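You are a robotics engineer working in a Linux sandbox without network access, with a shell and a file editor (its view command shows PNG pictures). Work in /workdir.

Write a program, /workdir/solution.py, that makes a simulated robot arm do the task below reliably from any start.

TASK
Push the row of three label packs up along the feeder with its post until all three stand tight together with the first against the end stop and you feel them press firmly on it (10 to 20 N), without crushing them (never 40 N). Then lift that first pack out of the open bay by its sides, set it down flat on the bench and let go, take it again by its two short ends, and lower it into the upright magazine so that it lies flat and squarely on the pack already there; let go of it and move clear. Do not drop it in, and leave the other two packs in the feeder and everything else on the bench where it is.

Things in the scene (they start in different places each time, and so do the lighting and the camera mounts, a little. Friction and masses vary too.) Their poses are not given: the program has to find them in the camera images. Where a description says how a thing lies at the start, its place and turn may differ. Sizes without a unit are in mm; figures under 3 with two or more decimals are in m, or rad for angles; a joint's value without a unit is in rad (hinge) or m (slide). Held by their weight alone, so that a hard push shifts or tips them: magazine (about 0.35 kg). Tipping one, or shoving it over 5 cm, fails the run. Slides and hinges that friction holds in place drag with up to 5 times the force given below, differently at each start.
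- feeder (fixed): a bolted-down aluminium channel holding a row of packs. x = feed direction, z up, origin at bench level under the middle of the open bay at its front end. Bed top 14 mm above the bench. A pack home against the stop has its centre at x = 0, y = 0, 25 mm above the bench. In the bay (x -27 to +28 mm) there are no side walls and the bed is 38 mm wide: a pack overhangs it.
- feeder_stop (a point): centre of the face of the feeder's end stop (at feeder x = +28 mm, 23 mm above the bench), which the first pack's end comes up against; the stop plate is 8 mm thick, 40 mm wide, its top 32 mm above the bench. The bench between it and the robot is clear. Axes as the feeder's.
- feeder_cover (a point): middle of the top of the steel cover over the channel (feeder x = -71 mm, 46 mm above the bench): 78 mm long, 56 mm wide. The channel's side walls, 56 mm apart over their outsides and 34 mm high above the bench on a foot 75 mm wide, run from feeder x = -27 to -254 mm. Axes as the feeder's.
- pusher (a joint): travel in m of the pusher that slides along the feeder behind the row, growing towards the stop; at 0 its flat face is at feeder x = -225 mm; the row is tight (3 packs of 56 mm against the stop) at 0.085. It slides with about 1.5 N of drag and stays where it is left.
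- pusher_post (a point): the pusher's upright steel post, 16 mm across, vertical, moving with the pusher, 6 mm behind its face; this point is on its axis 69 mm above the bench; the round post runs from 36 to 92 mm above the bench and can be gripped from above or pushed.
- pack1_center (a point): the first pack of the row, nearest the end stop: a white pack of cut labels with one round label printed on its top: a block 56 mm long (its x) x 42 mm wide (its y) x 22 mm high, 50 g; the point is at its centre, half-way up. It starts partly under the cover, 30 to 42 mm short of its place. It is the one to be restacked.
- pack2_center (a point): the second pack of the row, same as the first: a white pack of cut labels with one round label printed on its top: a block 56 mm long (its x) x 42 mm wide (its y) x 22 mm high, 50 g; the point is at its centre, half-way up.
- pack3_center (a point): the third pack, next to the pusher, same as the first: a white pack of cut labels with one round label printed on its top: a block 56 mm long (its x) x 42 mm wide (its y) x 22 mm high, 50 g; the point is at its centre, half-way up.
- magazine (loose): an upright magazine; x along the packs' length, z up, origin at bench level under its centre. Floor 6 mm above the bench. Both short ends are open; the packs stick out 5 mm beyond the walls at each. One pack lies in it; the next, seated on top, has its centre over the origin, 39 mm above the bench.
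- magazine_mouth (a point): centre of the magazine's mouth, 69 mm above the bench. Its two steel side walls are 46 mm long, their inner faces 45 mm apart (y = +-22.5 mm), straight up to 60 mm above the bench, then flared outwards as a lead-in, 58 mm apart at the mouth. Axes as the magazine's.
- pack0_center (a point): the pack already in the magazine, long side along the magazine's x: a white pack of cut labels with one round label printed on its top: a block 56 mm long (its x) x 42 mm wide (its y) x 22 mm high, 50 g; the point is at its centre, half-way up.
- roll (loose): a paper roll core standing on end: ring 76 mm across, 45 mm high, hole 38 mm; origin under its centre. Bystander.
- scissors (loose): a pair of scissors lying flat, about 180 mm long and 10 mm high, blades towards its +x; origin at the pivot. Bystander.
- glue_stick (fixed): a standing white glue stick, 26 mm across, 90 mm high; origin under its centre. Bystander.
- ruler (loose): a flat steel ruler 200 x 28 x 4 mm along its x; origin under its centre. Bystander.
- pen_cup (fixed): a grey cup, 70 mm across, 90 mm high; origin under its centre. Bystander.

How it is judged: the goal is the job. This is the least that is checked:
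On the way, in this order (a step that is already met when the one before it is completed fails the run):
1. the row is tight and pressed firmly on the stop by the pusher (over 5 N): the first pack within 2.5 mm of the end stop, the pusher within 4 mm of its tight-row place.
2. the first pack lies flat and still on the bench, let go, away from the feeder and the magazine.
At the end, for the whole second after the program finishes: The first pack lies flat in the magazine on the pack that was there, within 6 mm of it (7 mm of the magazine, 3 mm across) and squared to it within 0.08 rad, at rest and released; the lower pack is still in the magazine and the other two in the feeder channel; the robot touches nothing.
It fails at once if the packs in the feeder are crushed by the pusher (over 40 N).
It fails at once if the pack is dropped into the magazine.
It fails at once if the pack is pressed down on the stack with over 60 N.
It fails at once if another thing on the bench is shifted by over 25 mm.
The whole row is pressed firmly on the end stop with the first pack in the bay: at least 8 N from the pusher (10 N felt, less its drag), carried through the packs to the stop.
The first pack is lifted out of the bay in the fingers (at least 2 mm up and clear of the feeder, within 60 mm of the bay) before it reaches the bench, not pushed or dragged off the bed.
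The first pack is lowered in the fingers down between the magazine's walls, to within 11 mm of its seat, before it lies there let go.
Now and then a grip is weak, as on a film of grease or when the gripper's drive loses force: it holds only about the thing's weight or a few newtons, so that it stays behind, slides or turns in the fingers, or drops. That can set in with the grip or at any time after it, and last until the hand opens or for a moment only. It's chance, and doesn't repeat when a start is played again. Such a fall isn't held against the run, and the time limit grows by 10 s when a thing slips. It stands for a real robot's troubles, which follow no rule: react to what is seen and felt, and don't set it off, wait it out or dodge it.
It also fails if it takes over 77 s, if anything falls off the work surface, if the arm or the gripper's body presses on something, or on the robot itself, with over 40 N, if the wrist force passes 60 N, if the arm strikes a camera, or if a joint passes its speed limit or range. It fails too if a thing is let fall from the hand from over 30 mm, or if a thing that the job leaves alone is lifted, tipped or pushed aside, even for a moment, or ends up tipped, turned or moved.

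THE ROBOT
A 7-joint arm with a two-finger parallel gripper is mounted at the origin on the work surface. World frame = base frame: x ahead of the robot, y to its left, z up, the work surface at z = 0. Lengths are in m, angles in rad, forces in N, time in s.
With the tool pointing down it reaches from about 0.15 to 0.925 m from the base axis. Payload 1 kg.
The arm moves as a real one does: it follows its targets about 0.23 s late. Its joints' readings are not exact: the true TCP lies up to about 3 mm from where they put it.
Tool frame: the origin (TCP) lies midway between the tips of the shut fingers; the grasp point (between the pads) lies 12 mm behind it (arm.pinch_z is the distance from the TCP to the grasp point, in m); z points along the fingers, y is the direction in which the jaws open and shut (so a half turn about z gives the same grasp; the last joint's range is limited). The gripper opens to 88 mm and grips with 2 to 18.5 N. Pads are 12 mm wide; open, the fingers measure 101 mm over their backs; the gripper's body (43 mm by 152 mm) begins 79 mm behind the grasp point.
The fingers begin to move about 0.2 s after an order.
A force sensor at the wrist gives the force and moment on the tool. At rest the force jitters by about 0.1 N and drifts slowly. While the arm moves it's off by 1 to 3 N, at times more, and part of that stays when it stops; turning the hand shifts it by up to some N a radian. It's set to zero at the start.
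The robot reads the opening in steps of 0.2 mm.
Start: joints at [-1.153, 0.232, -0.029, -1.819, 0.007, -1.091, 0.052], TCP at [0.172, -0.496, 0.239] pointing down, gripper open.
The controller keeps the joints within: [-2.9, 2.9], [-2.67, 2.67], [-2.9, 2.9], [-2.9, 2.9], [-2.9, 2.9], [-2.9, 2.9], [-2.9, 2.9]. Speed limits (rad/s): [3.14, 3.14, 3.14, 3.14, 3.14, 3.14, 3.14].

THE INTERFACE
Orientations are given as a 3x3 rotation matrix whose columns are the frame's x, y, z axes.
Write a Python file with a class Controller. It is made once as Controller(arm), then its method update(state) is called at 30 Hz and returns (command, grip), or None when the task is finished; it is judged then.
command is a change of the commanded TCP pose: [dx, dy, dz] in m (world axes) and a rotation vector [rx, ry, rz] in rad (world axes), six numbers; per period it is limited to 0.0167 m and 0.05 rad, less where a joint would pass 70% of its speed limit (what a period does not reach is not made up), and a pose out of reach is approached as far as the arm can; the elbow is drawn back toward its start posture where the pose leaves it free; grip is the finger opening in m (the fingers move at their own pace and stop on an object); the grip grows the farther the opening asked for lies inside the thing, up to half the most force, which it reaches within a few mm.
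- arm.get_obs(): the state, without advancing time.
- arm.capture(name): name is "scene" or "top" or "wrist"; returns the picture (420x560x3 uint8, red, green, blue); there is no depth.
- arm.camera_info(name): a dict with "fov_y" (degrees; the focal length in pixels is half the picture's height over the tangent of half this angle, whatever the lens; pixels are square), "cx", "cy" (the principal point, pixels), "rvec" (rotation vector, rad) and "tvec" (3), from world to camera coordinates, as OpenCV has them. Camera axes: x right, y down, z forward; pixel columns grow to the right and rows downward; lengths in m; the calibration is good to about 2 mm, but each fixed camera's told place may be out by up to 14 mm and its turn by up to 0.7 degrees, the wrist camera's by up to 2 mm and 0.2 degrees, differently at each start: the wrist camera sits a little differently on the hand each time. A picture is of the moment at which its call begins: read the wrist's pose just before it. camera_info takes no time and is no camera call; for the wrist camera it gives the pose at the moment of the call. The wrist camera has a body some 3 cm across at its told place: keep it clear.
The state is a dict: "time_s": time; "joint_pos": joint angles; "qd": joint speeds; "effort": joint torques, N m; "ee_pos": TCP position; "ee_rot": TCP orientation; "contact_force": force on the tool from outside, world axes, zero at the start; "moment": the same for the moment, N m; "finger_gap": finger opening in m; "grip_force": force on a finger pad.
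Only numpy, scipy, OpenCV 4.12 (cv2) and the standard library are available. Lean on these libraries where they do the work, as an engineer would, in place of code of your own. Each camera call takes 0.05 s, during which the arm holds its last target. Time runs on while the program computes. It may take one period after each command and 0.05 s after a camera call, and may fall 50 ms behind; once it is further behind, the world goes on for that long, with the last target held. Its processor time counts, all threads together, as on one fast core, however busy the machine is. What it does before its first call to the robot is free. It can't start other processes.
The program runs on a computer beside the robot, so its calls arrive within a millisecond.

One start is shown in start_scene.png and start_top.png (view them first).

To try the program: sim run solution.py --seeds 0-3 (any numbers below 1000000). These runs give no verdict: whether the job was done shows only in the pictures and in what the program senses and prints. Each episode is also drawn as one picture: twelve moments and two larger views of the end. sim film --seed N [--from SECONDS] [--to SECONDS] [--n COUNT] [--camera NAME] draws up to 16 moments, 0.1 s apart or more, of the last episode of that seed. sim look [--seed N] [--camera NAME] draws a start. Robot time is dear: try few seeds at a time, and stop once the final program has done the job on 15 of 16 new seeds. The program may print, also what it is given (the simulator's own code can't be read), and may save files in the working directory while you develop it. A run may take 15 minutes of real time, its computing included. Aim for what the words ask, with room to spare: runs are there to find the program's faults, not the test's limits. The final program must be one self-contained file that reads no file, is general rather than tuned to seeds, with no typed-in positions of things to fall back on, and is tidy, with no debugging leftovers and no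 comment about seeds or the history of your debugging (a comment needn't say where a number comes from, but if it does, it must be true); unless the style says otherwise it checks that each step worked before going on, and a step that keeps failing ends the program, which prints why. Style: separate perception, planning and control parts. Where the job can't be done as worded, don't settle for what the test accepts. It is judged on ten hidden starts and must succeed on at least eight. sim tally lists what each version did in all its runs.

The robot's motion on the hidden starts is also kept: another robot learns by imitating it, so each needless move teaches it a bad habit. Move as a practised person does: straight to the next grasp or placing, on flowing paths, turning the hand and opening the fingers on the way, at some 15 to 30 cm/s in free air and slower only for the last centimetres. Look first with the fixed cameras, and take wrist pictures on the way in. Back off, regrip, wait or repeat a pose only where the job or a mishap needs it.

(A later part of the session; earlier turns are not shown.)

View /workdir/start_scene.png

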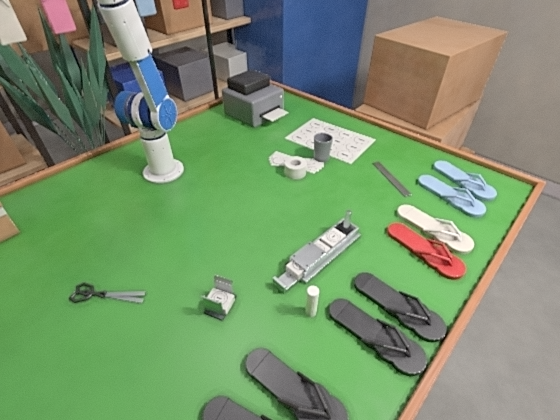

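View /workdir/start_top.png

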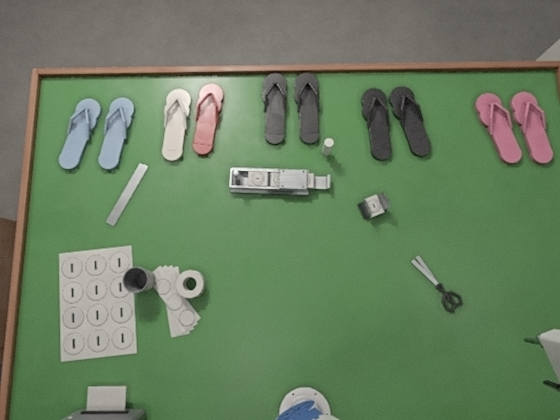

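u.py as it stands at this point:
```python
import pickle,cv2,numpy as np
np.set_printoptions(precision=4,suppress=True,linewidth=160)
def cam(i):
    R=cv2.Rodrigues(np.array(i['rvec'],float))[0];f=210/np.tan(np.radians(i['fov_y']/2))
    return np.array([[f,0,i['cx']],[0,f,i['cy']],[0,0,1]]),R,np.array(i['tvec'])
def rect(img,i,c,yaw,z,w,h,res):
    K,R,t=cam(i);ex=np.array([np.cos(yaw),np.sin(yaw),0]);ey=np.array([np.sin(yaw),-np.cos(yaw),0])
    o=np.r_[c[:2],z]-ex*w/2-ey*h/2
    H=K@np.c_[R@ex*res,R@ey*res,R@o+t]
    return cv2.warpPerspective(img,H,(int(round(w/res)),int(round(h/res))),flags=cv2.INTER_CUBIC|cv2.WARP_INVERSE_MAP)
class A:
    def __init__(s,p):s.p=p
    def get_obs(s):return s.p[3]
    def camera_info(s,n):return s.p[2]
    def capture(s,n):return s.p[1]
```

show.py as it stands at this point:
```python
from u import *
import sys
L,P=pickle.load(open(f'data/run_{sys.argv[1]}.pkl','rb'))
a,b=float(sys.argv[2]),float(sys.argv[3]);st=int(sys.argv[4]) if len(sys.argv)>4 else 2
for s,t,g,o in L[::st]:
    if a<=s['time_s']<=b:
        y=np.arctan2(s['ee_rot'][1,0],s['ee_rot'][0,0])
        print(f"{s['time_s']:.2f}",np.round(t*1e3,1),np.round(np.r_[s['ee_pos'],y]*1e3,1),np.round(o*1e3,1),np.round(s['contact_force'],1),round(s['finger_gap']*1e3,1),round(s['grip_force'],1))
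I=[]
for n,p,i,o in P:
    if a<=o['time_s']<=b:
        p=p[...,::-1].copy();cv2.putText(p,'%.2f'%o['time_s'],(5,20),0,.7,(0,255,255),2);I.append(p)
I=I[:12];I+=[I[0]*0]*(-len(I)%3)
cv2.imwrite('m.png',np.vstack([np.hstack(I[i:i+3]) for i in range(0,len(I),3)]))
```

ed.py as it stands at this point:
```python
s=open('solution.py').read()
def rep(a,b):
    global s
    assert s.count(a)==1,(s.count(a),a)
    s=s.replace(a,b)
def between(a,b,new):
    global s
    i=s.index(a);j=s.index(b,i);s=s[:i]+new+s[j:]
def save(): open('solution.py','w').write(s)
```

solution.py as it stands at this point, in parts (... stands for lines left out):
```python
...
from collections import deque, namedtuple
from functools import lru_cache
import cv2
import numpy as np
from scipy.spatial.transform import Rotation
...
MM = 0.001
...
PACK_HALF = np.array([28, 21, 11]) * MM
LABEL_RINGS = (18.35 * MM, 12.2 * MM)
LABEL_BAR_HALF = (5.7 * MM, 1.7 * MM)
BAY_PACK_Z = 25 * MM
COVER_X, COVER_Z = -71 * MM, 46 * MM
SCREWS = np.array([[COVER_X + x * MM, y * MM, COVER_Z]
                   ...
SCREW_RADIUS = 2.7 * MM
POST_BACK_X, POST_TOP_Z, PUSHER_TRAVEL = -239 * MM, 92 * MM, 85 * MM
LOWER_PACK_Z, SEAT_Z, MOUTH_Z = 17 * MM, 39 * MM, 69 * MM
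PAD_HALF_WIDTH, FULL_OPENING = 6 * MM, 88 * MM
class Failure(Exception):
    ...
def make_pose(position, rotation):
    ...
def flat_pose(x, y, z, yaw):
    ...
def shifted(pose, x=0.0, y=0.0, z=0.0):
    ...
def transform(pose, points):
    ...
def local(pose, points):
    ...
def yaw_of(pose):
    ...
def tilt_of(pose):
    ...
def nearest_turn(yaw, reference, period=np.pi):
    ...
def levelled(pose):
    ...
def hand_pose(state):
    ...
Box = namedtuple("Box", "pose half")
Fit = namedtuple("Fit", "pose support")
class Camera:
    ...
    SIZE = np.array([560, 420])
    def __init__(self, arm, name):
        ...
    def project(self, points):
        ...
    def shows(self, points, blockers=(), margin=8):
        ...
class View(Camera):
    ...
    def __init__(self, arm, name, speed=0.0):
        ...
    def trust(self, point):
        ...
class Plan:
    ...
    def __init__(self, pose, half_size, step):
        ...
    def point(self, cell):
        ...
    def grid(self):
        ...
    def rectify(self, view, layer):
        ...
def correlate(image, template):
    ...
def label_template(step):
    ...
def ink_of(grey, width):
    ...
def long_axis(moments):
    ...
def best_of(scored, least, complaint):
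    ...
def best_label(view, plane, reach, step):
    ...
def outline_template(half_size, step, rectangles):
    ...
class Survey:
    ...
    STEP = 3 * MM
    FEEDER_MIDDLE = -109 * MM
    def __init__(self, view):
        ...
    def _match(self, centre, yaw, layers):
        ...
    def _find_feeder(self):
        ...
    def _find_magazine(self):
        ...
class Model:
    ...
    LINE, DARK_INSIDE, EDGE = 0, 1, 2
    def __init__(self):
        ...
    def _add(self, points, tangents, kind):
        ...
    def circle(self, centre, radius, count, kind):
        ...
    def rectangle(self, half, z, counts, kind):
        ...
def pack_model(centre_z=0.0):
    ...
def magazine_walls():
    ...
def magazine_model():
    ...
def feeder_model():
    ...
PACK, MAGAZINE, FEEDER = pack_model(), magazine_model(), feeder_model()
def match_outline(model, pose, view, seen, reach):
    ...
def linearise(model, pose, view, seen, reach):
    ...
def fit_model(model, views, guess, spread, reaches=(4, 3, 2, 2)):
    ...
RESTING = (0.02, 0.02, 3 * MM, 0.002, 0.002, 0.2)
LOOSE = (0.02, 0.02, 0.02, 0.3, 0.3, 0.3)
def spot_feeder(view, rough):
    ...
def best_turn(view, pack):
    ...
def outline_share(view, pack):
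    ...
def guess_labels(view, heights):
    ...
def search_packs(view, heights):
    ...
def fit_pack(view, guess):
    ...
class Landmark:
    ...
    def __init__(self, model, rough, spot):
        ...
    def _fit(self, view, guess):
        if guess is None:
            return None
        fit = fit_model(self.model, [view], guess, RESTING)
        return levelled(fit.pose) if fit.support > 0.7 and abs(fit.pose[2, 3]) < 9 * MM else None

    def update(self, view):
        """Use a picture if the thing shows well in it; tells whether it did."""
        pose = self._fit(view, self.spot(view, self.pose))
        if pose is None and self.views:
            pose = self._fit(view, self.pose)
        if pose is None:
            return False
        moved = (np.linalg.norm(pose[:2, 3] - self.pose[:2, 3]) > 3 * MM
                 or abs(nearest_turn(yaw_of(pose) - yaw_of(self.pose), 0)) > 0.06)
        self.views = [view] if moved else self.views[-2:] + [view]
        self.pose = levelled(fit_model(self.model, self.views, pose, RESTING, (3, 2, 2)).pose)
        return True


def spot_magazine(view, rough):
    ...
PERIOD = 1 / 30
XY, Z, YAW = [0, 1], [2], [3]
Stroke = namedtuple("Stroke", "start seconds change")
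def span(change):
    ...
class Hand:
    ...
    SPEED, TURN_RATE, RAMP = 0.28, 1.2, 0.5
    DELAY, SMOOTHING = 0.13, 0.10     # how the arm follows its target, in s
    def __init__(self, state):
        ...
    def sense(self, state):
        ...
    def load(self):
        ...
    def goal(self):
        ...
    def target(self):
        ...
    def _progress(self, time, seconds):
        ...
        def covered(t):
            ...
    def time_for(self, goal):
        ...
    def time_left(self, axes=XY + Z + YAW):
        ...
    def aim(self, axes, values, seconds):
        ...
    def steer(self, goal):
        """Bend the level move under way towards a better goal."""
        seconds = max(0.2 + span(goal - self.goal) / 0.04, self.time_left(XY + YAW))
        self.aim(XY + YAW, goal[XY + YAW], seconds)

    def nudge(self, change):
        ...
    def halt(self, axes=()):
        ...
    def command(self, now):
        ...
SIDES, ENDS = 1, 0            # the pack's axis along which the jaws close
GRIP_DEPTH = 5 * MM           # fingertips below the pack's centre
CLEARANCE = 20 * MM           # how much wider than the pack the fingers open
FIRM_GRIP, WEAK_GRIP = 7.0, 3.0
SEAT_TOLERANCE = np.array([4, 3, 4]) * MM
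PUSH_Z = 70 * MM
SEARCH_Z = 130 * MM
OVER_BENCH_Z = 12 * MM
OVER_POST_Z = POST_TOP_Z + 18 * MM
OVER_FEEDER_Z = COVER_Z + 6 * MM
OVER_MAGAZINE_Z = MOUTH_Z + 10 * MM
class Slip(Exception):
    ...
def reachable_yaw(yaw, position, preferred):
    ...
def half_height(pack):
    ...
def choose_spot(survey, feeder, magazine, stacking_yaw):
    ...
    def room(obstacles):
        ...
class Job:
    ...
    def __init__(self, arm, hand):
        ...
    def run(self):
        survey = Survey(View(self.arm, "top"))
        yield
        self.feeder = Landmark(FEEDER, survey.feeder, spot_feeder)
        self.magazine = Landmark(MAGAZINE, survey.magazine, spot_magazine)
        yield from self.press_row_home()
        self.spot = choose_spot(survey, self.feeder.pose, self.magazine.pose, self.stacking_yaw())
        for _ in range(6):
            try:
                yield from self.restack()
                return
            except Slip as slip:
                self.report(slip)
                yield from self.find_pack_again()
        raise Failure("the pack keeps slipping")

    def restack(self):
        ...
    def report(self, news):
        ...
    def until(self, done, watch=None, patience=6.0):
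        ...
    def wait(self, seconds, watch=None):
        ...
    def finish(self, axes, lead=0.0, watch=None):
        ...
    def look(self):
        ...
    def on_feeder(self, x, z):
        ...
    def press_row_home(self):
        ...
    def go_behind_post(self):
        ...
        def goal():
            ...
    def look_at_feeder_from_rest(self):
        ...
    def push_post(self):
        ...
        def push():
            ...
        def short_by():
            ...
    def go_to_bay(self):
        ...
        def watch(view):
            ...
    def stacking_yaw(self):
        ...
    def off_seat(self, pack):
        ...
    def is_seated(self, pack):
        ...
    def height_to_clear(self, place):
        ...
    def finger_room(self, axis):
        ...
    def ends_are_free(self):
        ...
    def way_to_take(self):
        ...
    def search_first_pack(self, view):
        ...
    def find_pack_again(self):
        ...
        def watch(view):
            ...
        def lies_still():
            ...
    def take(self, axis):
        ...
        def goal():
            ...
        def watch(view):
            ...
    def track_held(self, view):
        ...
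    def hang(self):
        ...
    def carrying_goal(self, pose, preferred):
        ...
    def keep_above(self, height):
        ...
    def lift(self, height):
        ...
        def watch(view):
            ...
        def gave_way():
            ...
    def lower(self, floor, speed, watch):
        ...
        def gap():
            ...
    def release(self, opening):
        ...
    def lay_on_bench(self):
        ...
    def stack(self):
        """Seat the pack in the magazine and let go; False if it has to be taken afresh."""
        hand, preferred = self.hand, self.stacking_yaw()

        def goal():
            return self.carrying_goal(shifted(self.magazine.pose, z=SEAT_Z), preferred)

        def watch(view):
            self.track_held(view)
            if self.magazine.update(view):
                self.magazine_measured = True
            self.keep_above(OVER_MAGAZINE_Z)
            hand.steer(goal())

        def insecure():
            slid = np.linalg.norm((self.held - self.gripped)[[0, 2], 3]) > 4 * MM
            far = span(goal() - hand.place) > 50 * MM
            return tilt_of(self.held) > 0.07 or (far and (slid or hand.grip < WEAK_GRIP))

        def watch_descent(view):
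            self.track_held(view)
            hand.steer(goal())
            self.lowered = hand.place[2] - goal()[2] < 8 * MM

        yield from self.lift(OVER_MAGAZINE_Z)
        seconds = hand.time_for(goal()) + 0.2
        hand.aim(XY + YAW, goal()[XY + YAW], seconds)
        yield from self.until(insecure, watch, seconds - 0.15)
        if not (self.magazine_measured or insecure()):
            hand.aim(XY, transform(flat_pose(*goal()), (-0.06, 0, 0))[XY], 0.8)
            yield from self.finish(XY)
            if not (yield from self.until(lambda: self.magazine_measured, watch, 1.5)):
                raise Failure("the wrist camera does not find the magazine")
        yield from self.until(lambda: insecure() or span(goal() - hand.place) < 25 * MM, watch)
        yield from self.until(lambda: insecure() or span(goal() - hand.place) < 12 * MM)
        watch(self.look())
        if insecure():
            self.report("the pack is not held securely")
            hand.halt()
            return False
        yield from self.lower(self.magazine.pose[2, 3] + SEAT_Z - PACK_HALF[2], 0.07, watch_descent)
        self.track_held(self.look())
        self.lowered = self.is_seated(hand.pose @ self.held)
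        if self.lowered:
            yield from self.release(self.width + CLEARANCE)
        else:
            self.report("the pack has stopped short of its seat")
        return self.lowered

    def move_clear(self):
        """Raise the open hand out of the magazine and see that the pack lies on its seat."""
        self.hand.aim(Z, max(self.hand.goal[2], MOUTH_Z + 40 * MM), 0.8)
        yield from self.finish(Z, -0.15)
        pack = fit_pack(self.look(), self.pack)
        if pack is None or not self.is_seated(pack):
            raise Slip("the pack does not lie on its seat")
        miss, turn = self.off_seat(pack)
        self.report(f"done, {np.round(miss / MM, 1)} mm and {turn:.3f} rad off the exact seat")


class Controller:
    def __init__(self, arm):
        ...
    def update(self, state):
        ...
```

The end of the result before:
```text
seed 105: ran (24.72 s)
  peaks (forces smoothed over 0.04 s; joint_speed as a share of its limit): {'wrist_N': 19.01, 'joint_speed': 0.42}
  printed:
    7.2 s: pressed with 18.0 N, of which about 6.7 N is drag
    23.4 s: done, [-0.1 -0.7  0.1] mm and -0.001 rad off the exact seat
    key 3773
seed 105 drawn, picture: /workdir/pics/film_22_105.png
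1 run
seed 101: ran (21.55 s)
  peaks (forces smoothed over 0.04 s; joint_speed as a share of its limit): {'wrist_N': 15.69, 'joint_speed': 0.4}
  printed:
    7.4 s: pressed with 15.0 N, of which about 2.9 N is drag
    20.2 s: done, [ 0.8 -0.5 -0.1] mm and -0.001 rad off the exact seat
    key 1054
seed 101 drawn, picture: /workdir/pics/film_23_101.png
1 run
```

```bash
cd /workdir; cat > t12.py <<'E'
from u import *
from solution import *
L,P=pickle.load(open('data/run_3773.pkl','rb'))
S=Survey(View(A(P[0]),'top'));print(S.magazine[:3,3],yaw_of(S.magazine));F=Landmark(FEEDER,S.feeder,spot_feeder)
for p in P[1:]:
    v=View(A(p),'wrist');t=p[3]['time_s']
    if 1.5<t<4:F.update(v);print(t,F.pose[:3,3]-S.feeder[:3,3])
    if 16<t<20.5:
        v.blockers.append(Box(v.hand@flat_pose(0,0,.0055,np.pi/2),PACK_HALF+.0015))
        sc,c=best_label(v,shifted(S.magazine,z=.028),.035,MM);g=spot_magazine(v,S.magazine)
        f=g is not None and fit_model(MAGAZINE,[v],g,RESTING)
        print(round(t,2),v.hand[:3,3],np.round(v.project(S.magazine[:3,3])),round(sc,2),c,f and (f.pose[:3,3],round(yaw_of(f.pose),3),round(f.support,2)))
E
python3 t12.py; python3 show.py 3773 16.9 18.8 100 >/dev/null
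```

View /workdir/m.png

```text
[ 0.6215 -0.327   0.    ] 0.2617993877991494
2.75 [-0.0162 -0.0182 -0.0014]
3.0 [-0.0161 -0.0181 -0.0015]
3.25 [-0.0157 -0.0178 -0.0019]
3.5 [-0.0157 -0.0178 -0.0019]
16.05 [ 0.5722 -0.0749  0.0053] [ 374. -488.] 0.0 [ 0.5968 -0.3698  0.028 ] False
16.33 [ 0.5718 -0.0749  0.0054] [ 373. -489.] 0.0 [ 0.5968 -0.3698  0.028 ] False
16.62 [ 0.5708 -0.0769  0.0307] [ 350. -360.] 0.0 [ 0.5968 -0.3698  0.028 ] False
16.9 [ 0.5791 -0.1072  0.0733] [ 329. -156.] 0.0 [ 0.5968 -0.3698  0.028 ] False
17.18 [ 0.5911 -0.1664  0.0863] [315. -17.] 0.28 [ 0.5835 -0.3123  0.028 ] False
17.47 [ 0.6036 -0.2299  0.0871] [306.  90.] 0.77 [ 0.6099 -0.3415  0.028 ] (array([ 0.6095, -0.3416, -0.    ]), np.float64(0.186), np.float64(0.61))
18.55 [ 0.6105 -0.2801  0.0851] [296. 160.] 0.76 [ 0.6096 -0.3405  0.028 ] (array([ 0.6092, -0.3406, -0.0006]), np.float64(0.189), np.float64(1.0))
18.83 [ 0.6077 -0.2702  0.0851] [296. 146.] 0.73 [ 0.6096 -0.3405  0.028 ] (array([ 0.6093, -0.341 , -0.0006]), np.float64(0.193), np.float64(1.0))
19.12 [ 0.6069 -0.273   0.0852] [293. 149.] 0.7 [ 0.6096 -0.3405  0.028 ] (array([ 0.6092, -0.3411, -0.0006]), np.float64(0.19), np.float64(1.0))
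19.4 [ 0.6077 -0.2862  0.0855] [289. 166.] 0.75 [ 0.6099 -0.3415  0.028 ] (array([ 0.6092, -0.3412, -0.0006]), np.float64(0.191), np.float64(1.0))
19.68 [ 0.6083 -0.2998  0.0851] [285. 184.] 0.73 [ 0.6089 -0.3417  0.028 ] (array([ 0.6092, -0.3412, -0.0006]), np.float64(0.188), np.float64(1.0))
19.97 [ 0.609  -0.3134  0.0851] [281. 200.] 0.61 [ 0.6089 -0.3417  0.028 ] (array([ 0.6092, -0.3412, -0.0009]), np.float64(0.18), np.float64(1.0))
20.32 [ 0.6097 -0.3304  0.0851] [278. 220.] 0.49 [ 0.6089 -0.3417  0.028 ] (array([ 0.6092, -0.3413, -0.0008]), np.float64(0.214), np.float64(0.98))
```

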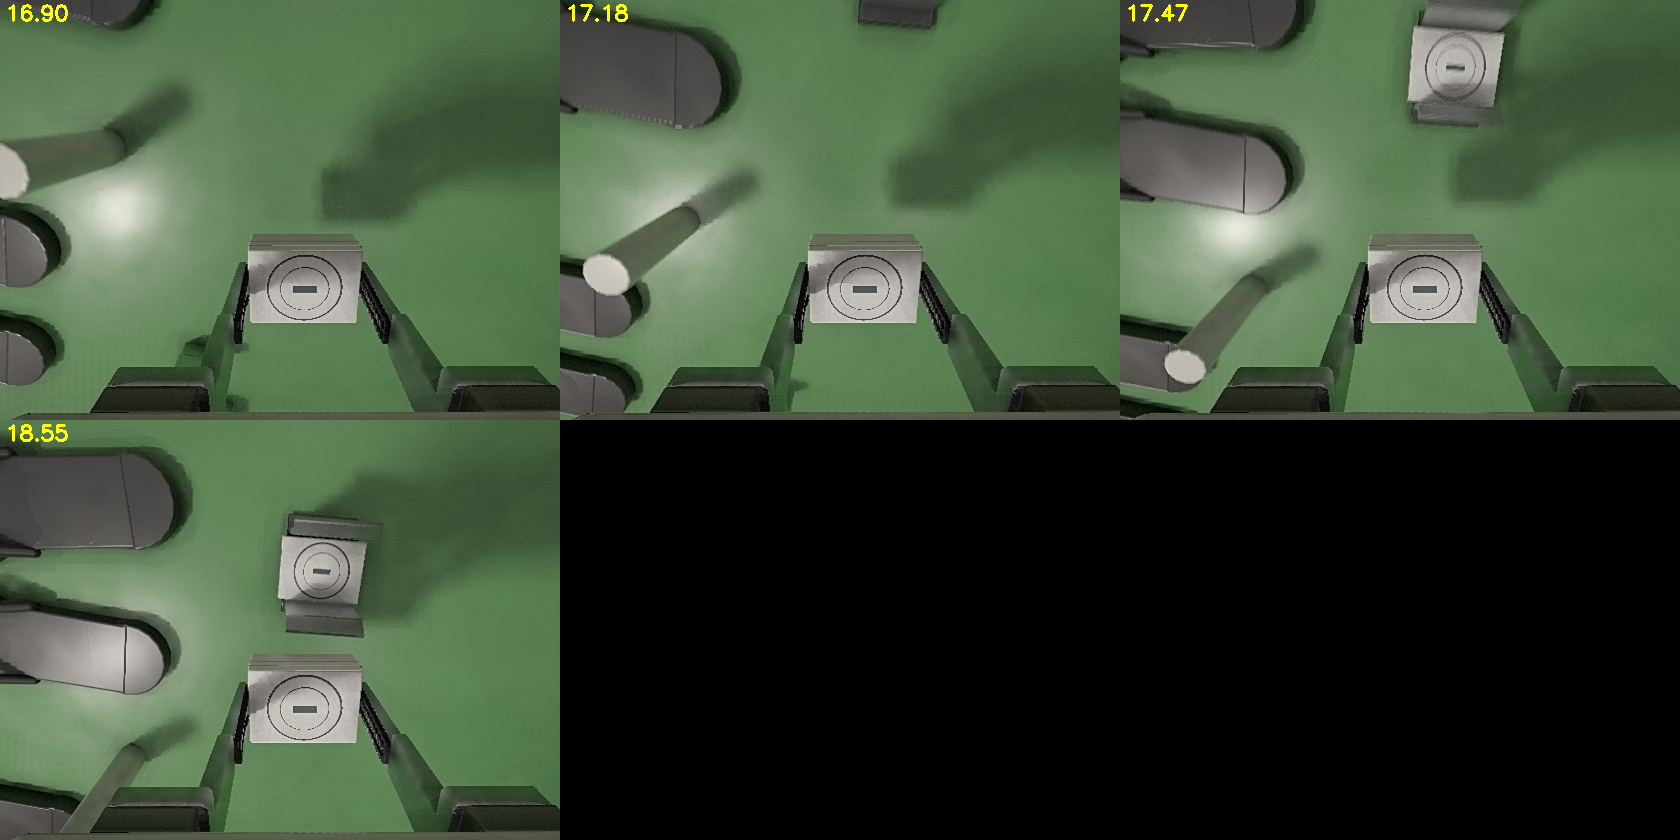

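```bash
cd /workdir; python3 - <<'E'
from ed import *
rep("fit.support > 0.7 and abs(fit.pose[2, 3]) < 9 * MM","fit.support > 0.55 and abs(fit.pose[2, 3]) < 9 * MM")
rep('''        self.views = [view] if moved else self.views[-2:] + [view]
        self.pose = levelled(fit_model(self.model, self.views, pose, RESTING, (3, 2, 2)).pose)
''','''        if moved or not self.views:
            self.views, self.pose = [], pose
        self.views = self.views[-2:] + [view]
        self.pose = levelled(fit_model(self.model, self.views, self.pose, RESTING).pose)
''')
rep("0.2 + span(goal - self.goal) / 0.04","0.2 + 2.5 * np.sqrt(span(goal - self.goal))")
rep('''        self.spot = choose_spot(''','''        if not self.magazine.views:    # the top camera errs alike for both things
            self.magazine.pose[:3, 3] += self.feeder.pose[:3, 3] - survey.feeder[:3, 3]
        self.spot = choose_spot(''')
between('        yield from self.lift(OVER_MAGAZINE_Z)','        if insecure():','''        def come_over_mouth():
            hand.aim(XY + YAW, goal()[XY + YAW], hand.time_for(goal()) + 0.2)
            yield from self.until(lambda: insecure() or span(goal() - hand.place) < 25 * MM, watch)
            yield from self.until(lambda: insecure() or span(goal() - hand.place) < 12 * MM)
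            watch(self.look())
            yield from self.until(lambda: insecure() or span(goal() - hand.target()) < 3 * MM)

        yield from self.lift(OVER_MAGAZINE_Z)
        yield from come_over_mouth()
        if not (self.magazine_measured or insecure()):
            hand.aim(XY, transform(flat_pose(*goal()), (-0.06, 0, 0))[XY], 0.8)
            yield from self.finish(XY, -0.1)
            if not (yield from self.until(lambda: self.magazine_measured, watch, 1.5)):
                raise Failure("the wrist camera does not find the magazine")
            yield from come_over_mouth()
''')
rep("yield from self.finish(Z, -0.15)\n        pack","yield from self.finish(Z, -0.3)\n        pack")
save()
E
awk 'length>102{print FNR": "length}' solution.py; python3 t10.py | cut -c1-200; sim run solution.py --seeds 105
```

```text
0003 [-0.133 -0.126 -0.123 -0.127 -0.129 -0.129] max 0.008 none 2 / 18 search 10 10 0.248
      [(1, -1.778, 1), (1, -1.778, 2), (1, -1.778, 3), (1, -1.777, 3), (1, -1.777, 3), (1, -1.776, 3), (1, -1.777, 3)]
1054 [0.004 0.004 0.006 0.006 0.006] max 0.009 none 5 / 15 search 10 10 0.222
      [(1, -1.525, 1), (1, -1.526, 2), (1, -1.525, 3), (1, -1.524, 3), (1, -1.524, 3), (1, -1.524, 3)]
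2594 [-0.219 -0.218 -0.219 -0.221 -0.222 -0.222 -0.224 -0.223 -0.223] max 0.011 none 0 / 27 search 8 11 0.214
      [(1, -1.746, 1), (1, -1.746, 2), (1, -1.746, 3), (1, -1.747, 3), (1, -1.747, 3), (1, -1.748, 3), (1, -1.748, 3), (0, -1.748, 3)]
2601 [] max None none 0 / 0 search 0 0 0.0
      [(1, -1.427, 1), (1, -1.43, 2), (1, -1.429, 3), (0, -1.429, 3), (1, -1.429, 3), (1, -1.43, 3), (1, -1.431, 3), (1, -1.434, 3)]
2692 [0.361 0.357 0.357 0.357 0.368 0.367 0.365 0.365 0.365 0.365 0.369 0.371 0.363 0.362] max 0.01 none 4 / 42 search 12 12 0.159
      [(1, -1.646, 1), (1, -1.65, 2), (1, -1.65, 3), (1, -1.649, 3), (1, -1.648, 3), (1, -1.648, 3), (1, -1.648, 3), (0, -1.648, 3)]
2918 [-0.222 -0.23  -0.231 -0.231] max 0.009 none 3 / 12 search 11 12 0.198
      [(1, -1.71, 1), (1, -1.709, 2), (1, -1.709, 3), (1, -1.708, 3), (1, -1.708, 3)]
3773 [0.187 0.191 0.192 0.191 0.191 0.19  0.188 0.186] max 0.029 none 0 / 24 search 15 15 0.174
      [(1, -1.566, 1), (1, -1.566, 2), (1, -1.566, 3), (1, -1.565, 3), (1, -1.563, 3), (1, -1.567, 3)]
7105 [0.039 0.038 0.038] max 0.007 none 0 / 9 search 12 12 0.219
      [(1, -1.681, 1), (1, -1.681, 2), (1, -1.681, 3), (1, -1.68, 3), (1, -1.681, 3), (1, -1.681, 3), (1, -1.681, 3), (0, -1.681, 3)]
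7323 [-0.181 -0.179 -0.179 -0.174 -0.174] max 0.008 none 0 / 15 search 5 5 0.258
      [(1, -1.431, 1), (1, -1.432, 2), (1, -1.433, 3), (1, -1.434, 3), (1, -1.434, 3), (1, -1.433, 3), (1, -1.433, 3), (1, -1.434, 3), (1, -1.436, 3)]
8190 [0.159 0.161 0.161 0.161 0.161] max 0.002 none 0 / 15 search 9 9 0.14
      [(1, -1.779, 1), (1, -1.779, 2), (1, -1.78, 3), (1, -1.78, 3)]
8489 [0.098 0.098 0.098 0.098 0.099 0.099] max 0.008 none 4 / 18 search 9 9 0.255
      [(1, -1.633, 1), (1, -1.635, 2), (1, -1.635, 3), (1, -1.635, 3), (1, -1.635, 3), (1, -1.635, 3), (1, -1.635, 3), (0, -1.635, 3)]
8681 [-0.031 -0.032 -0.03 ] max 0.012 none 0 / 9 search 8 10 0.221
      [(1, -1.392, 1), (1, -1.393, 2), (1, -1.393, 3), (1, -1.393, 3), (1, -1.393, 3), (1, -1.392, 3), (1, -1.392, 3), (0, -1.392, 3), (0, -1.392, 3)]
seed 105: ran (22.35 s)
  peaks (forces smoothed over 0.04 s; joint_speed as a share of its limit): {'wrist_N': 19.04, 'joint_speed': 0.43}
  printed:
    7.2 s: pressed with 18.0 N, of which about 6.7 N is drag
    21.0 s: done, [ 0.5 -0.8 -1.1] mm and 0.003 rad off the exact seat
seed 105 drawn, picture: /workdir/pics/film_24_105.png
1 run
```

```bash
cd /workdir; md5sum solution.py; sim run solution.py --seeds 200-207 | grep -v drawn
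```

```text
6b78561967b9853fac0d5a99a09153d7  solution.py
seed 200: ran (21.17 s)
  peaks (forces smoothed over 0.04 s; joint_speed as a share of its limit): {'wrist_N': 18.63, 'joint_speed': 0.43}
  printed:
    7.2 s: pressed with 16.7 N, of which about 5.4 N is drag
    19.8 s: done, [ 0.8 -0.2  0.9] mm and 0.002 rad off the exact seat
seed 201: ran (22.08 s)
  peaks (forces smoothed over 0.04 s; joint_speed as a share of its limit): {'wrist_N': 20.17, 'joint_speed': 0.44}
  printed:
    6.8 s: pressed with 18.5 N, of which about 7.6 N is drag
    20.7 s: done, [ 0.2 -1.2 -0.1] mm and 0.011 rad off the exact seat
seed 202: ran (23.85 s)
  peaks (forces smoothed over 0.04 s; joint_speed as a share of its limit): {'wrist_N': 16.31, 'joint_speed': 0.46}
  printed:
    8.2 s: pressed with 16.2 N, of which about 5.1 N is drag
    11.3 s: the grip has given way
    22.5 s: done, [ 1.  -0.3  0.3] mm and 0.002 rad off the exact seat
seed 203: ran (22.3 s)
  peaks (forces smoothed over 0.04 s; joint_speed as a share of its limit): {'wrist_N': 16.94, 'joint_speed': 0.35}
  printed:
    7.1 s: pressed with 15.3 N, of which about 1.7 N is drag
    20.9 s: done, [ 0.3 -0.4 -0.9] mm and 0.001 rad off the exact seat
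seed 204: ran (22.52 s)
  peaks (forces smoothed over 0.04 s; joint_speed as a share of its limit): {'wrist_N': 17.15, 'joint_speed': 0.44}
  printed:
    7.9 s: pressed with 15.9 N, of which about 4.7 N is drag
    21.2 s: done, [ 1.  -0.4  0.1] mm and 0.001 rad off the exact seat
seed 205: ran (22.04 s, 0.09 s of it while the program computed)
  peaks (forces smoothed over 0.04 s; joint_speed as a share of its limit): {'wrist_N': 18.23, 'joint_speed': 0.43}
  printed:
    7.7 s: pressed with 15.6 N, of which about 4.5 N is drag
    20.7 s: done, [1.  0.2 1.1] mm and 0.001 rad off the exact seat
seed 206: ran (22.2 s)
  peaks (forces smoothed over 0.04 s; joint_speed as a share of its limit): {'wrist_N': 15.46, 'joint_speed': 0.36}
  printed:
    7.2 s: pressed with 15.3 N, of which about 2.5 N is drag
    20.9 s: done, [ 0.6 -0.8 -1. ] mm and -0.012 rad off the exact seat
seed 207: ran (21.17 s, 0.07 s of it while the program computed)
  peaks (forces smoothed over 0.04 s; joint_speed as a share of its limit): {'wrist_N': 15.95, 'joint_speed': 0.47}
  printed:
    7.1 s: pressed with 15.6 N, of which about 4.5 N is drag
    19.8 s: done, [ 0.8 -1.1  0.5] mm and -0.000 rad off the exact seat
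8 run
```

```bash
cd /workdir; sim run solution.py --seeds 208-215 | grep -v drawn; python3 -c "
import cv2,glob,numpy as np
I=[]
for s in range(200,216):
    im=cv2.imread(glob.glob(f'pics/film_*_{s}.png')[0]);w=im[800:1020,210:420];t=cv2.resize(im[780:1020,740:1160],(385,220));x=np.hstack([w,t]).copy();cv2.putText(x,str(s),(3,18),0,.6,(0,255,255),2);I.append(x)
I+=[I[0]*0]*2
cv2.imwrite('m.png',np.vstack([np.hstack(I[i:i+3]) for i in range(0,18,3)]))"
```

View /workdir/m.png

```text
seed 208: ran (22.05 s)
  peaks (forces smoothed over 0.04 s; joint_speed as a share of its limit): {'wrist_N': 18.62, 'joint_speed': 0.46}
  printed:
    8.1 s: pressed with 15.1 N, of which about 4.1 N is drag
    20.7 s: done, [ 0.1 -0.1 -0.2] mm and -0.003 rad off the exact seat
seed 209: ran (22.05 s)
  peaks (forces smoothed over 0.04 s; joint_speed as a share of its limit): {'wrist_N': 15.93, 'joint_speed': 0.45}
  printed:
    7.5 s: pressed with 15.2 N, of which about 3.5 N is drag
    20.7 s: done, [ 1.  -0.5  0.3] mm and 0.007 rad off the exact seat
seed 210: ran (22.72 s)
  peaks (forces smoothed over 0.04 s; joint_speed as a share of its limit): {'wrist_N': 15.49, 'joint_speed': 0.41}
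  printed:
    7.6 s: pressed with 15.3 N, of which about 3.5 N is drag
    21.4 s: done, [ 0.9 -1.2  0.8] mm and 0.010 rad off the exact seat
seed 211: ran (22.12 s)
  peaks (forces smoothed over 0.04 s; joint_speed as a share of its limit): {'wrist_N': 15.7, 'joint_speed': 0.41}
  printed:
    7.9 s: pressed with 15.6 N, of which about 4.6 N is drag
    20.8 s: done, [ 0.5  0.2 -0.8] mm and -0.004 rad off the exact seat
seed 212: ran (22.88 s)
  peaks (forces smoothed over 0.04 s; joint_speed as a share of its limit): {'wrist_N': 16.28, 'joint_speed': 0.43}
  printed:
    8.3 s: pressed with 15.8 N, of which about 4.4 N is drag
    21.5 s: done, [0.1 0.4 0.3] mm and -0.002 rad off the exact seat
seed 213: ran (21.38 s)
  peaks (forces smoothed over 0.04 s; joint_speed as a share of its limit): {'wrist_N': 19.91, 'joint_speed': 0.44}
  printed:
    6.9 s: pressed with 18.6 N, of which about 7.8 N is drag
    20.0 s: done, [ 0.7 -0.5 -0.2] mm and 0.007 rad off the exact seat
seed 214: ran (21.22 s)
  peaks (forces smoothed over 0.04 s; joint_speed as a share of its limit): {'wrist_N': 18.26, 'joint_speed': 0.46}
  printed:
    6.6 s: pressed with 18.0 N, of which about 8.3 N is drag
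    19.9 s: done, [ 1.  -0.9  0.6] mm and 0.000 rad off the exact seat
seed 215: ran (21.77 s)
  peaks (forces smoothed over 0.04 s; joint_speed as a share of its limit): {'wrist_N': 18.23, 'joint_speed': 0.43}
  printed:
    7.3 s: pressed with 15.3 N, of which about 3.2 N is drag
    20.4 s: done, [ 0.4 -0.3  0.4] mm and 0.003 rad off the exact seat
8 run
```

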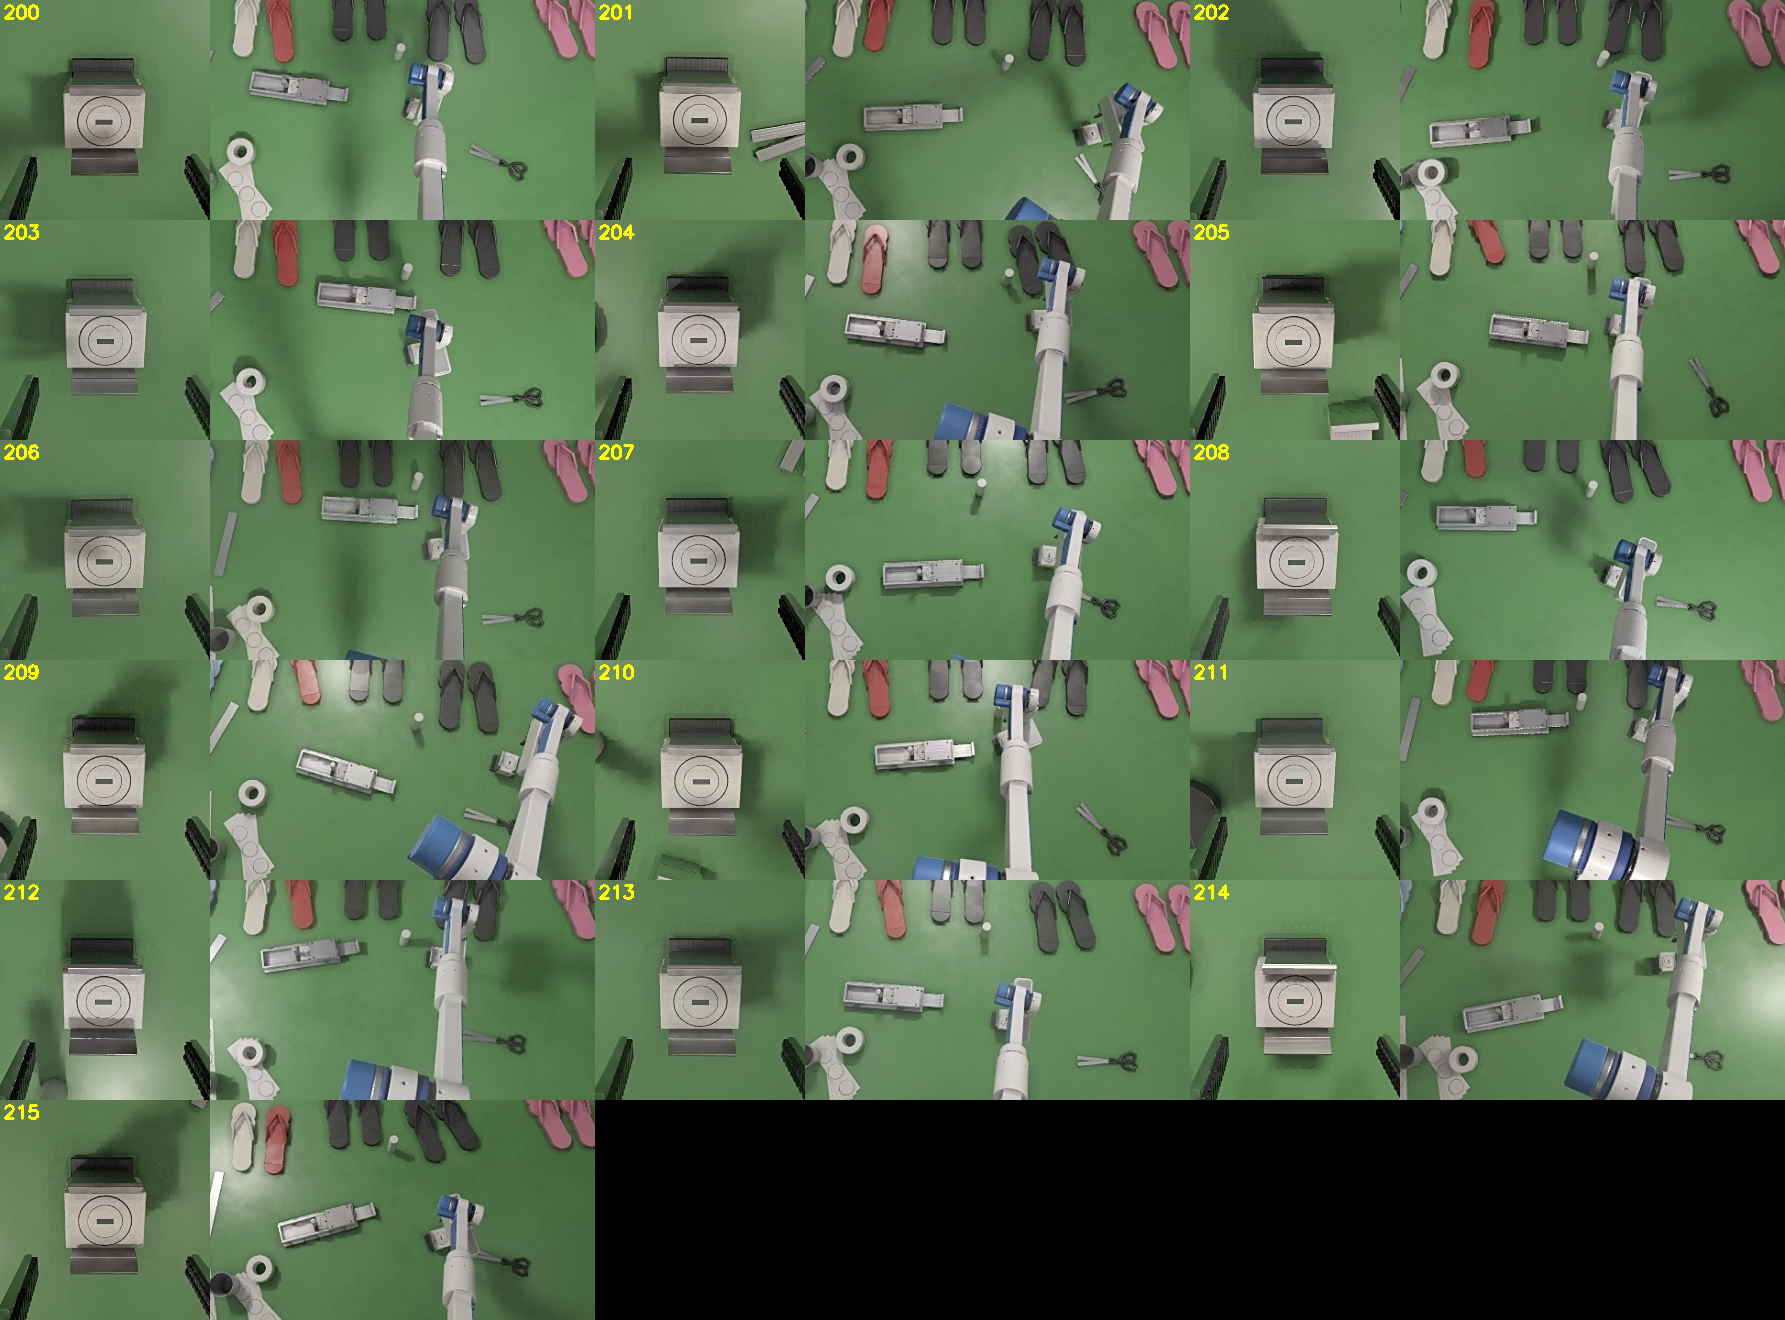

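```bash
cd /workdir; md5sum solution.py; grep -nEi "seed|debug|open\(|pickle|self\.note" solution.py; mkdir -p scratch; mv t[0-9]*.py probe*.py part?.py inj*.py dev.py mkdev.py ed.py u.py show.py plot.py log.txt m.png z.png data scratch/; rm -rf __pycache__; ls; sim tally | tail -8
```

```text
6b78561967b9853fac0d5a99a09153d7  solution.py
pics
scratch
solution.py
start_scene.png
start_top.png
version 6, dev.py: 1 runs, on seeds 8; peak wrist force 18 N, highest fall 11 mm, largest shift of a thing to be left alone 0 mm
version 7, dev.py: 1 runs, on seeds 9; peak wrist force 18 N, highest fall 32 mm, largest shift of a thing to be left alone 0 mm
version 8, dev.py: 1 runs, on seeds 10; peak wrist force 20 N, highest fall 40 mm, largest shift of a thing to be left alone 0 mm
version 9, dev.py: 1 runs, on seeds 14; peak wrist force 17 N, highest fall 1 mm, largest shift of a thing to be left alone 0 mm
version 10, dev.py: 1 runs, on seeds 16; peak wrist force 19 N, highest fall 2 mm, largest shift of a thing to be left alone 0 mm
version 11, solution.py: 6 runs, on seeds 100-105; peak wrist force 19 N, highest fall 1 mm, largest shift of a thing to be left alone 0 mm
version 12, dev.py: 2 runs, on seeds 101,105; peak wrist force 19 N, highest fall 2 mm, largest shift of a thing to be left alone 0 mm
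version 13, solution.py as it stands: 17 runs, on seeds 105,200-215; peak wrist force 20 N, highest fall 1 mm, largest shift of a thing to be left alone 0 mm
```

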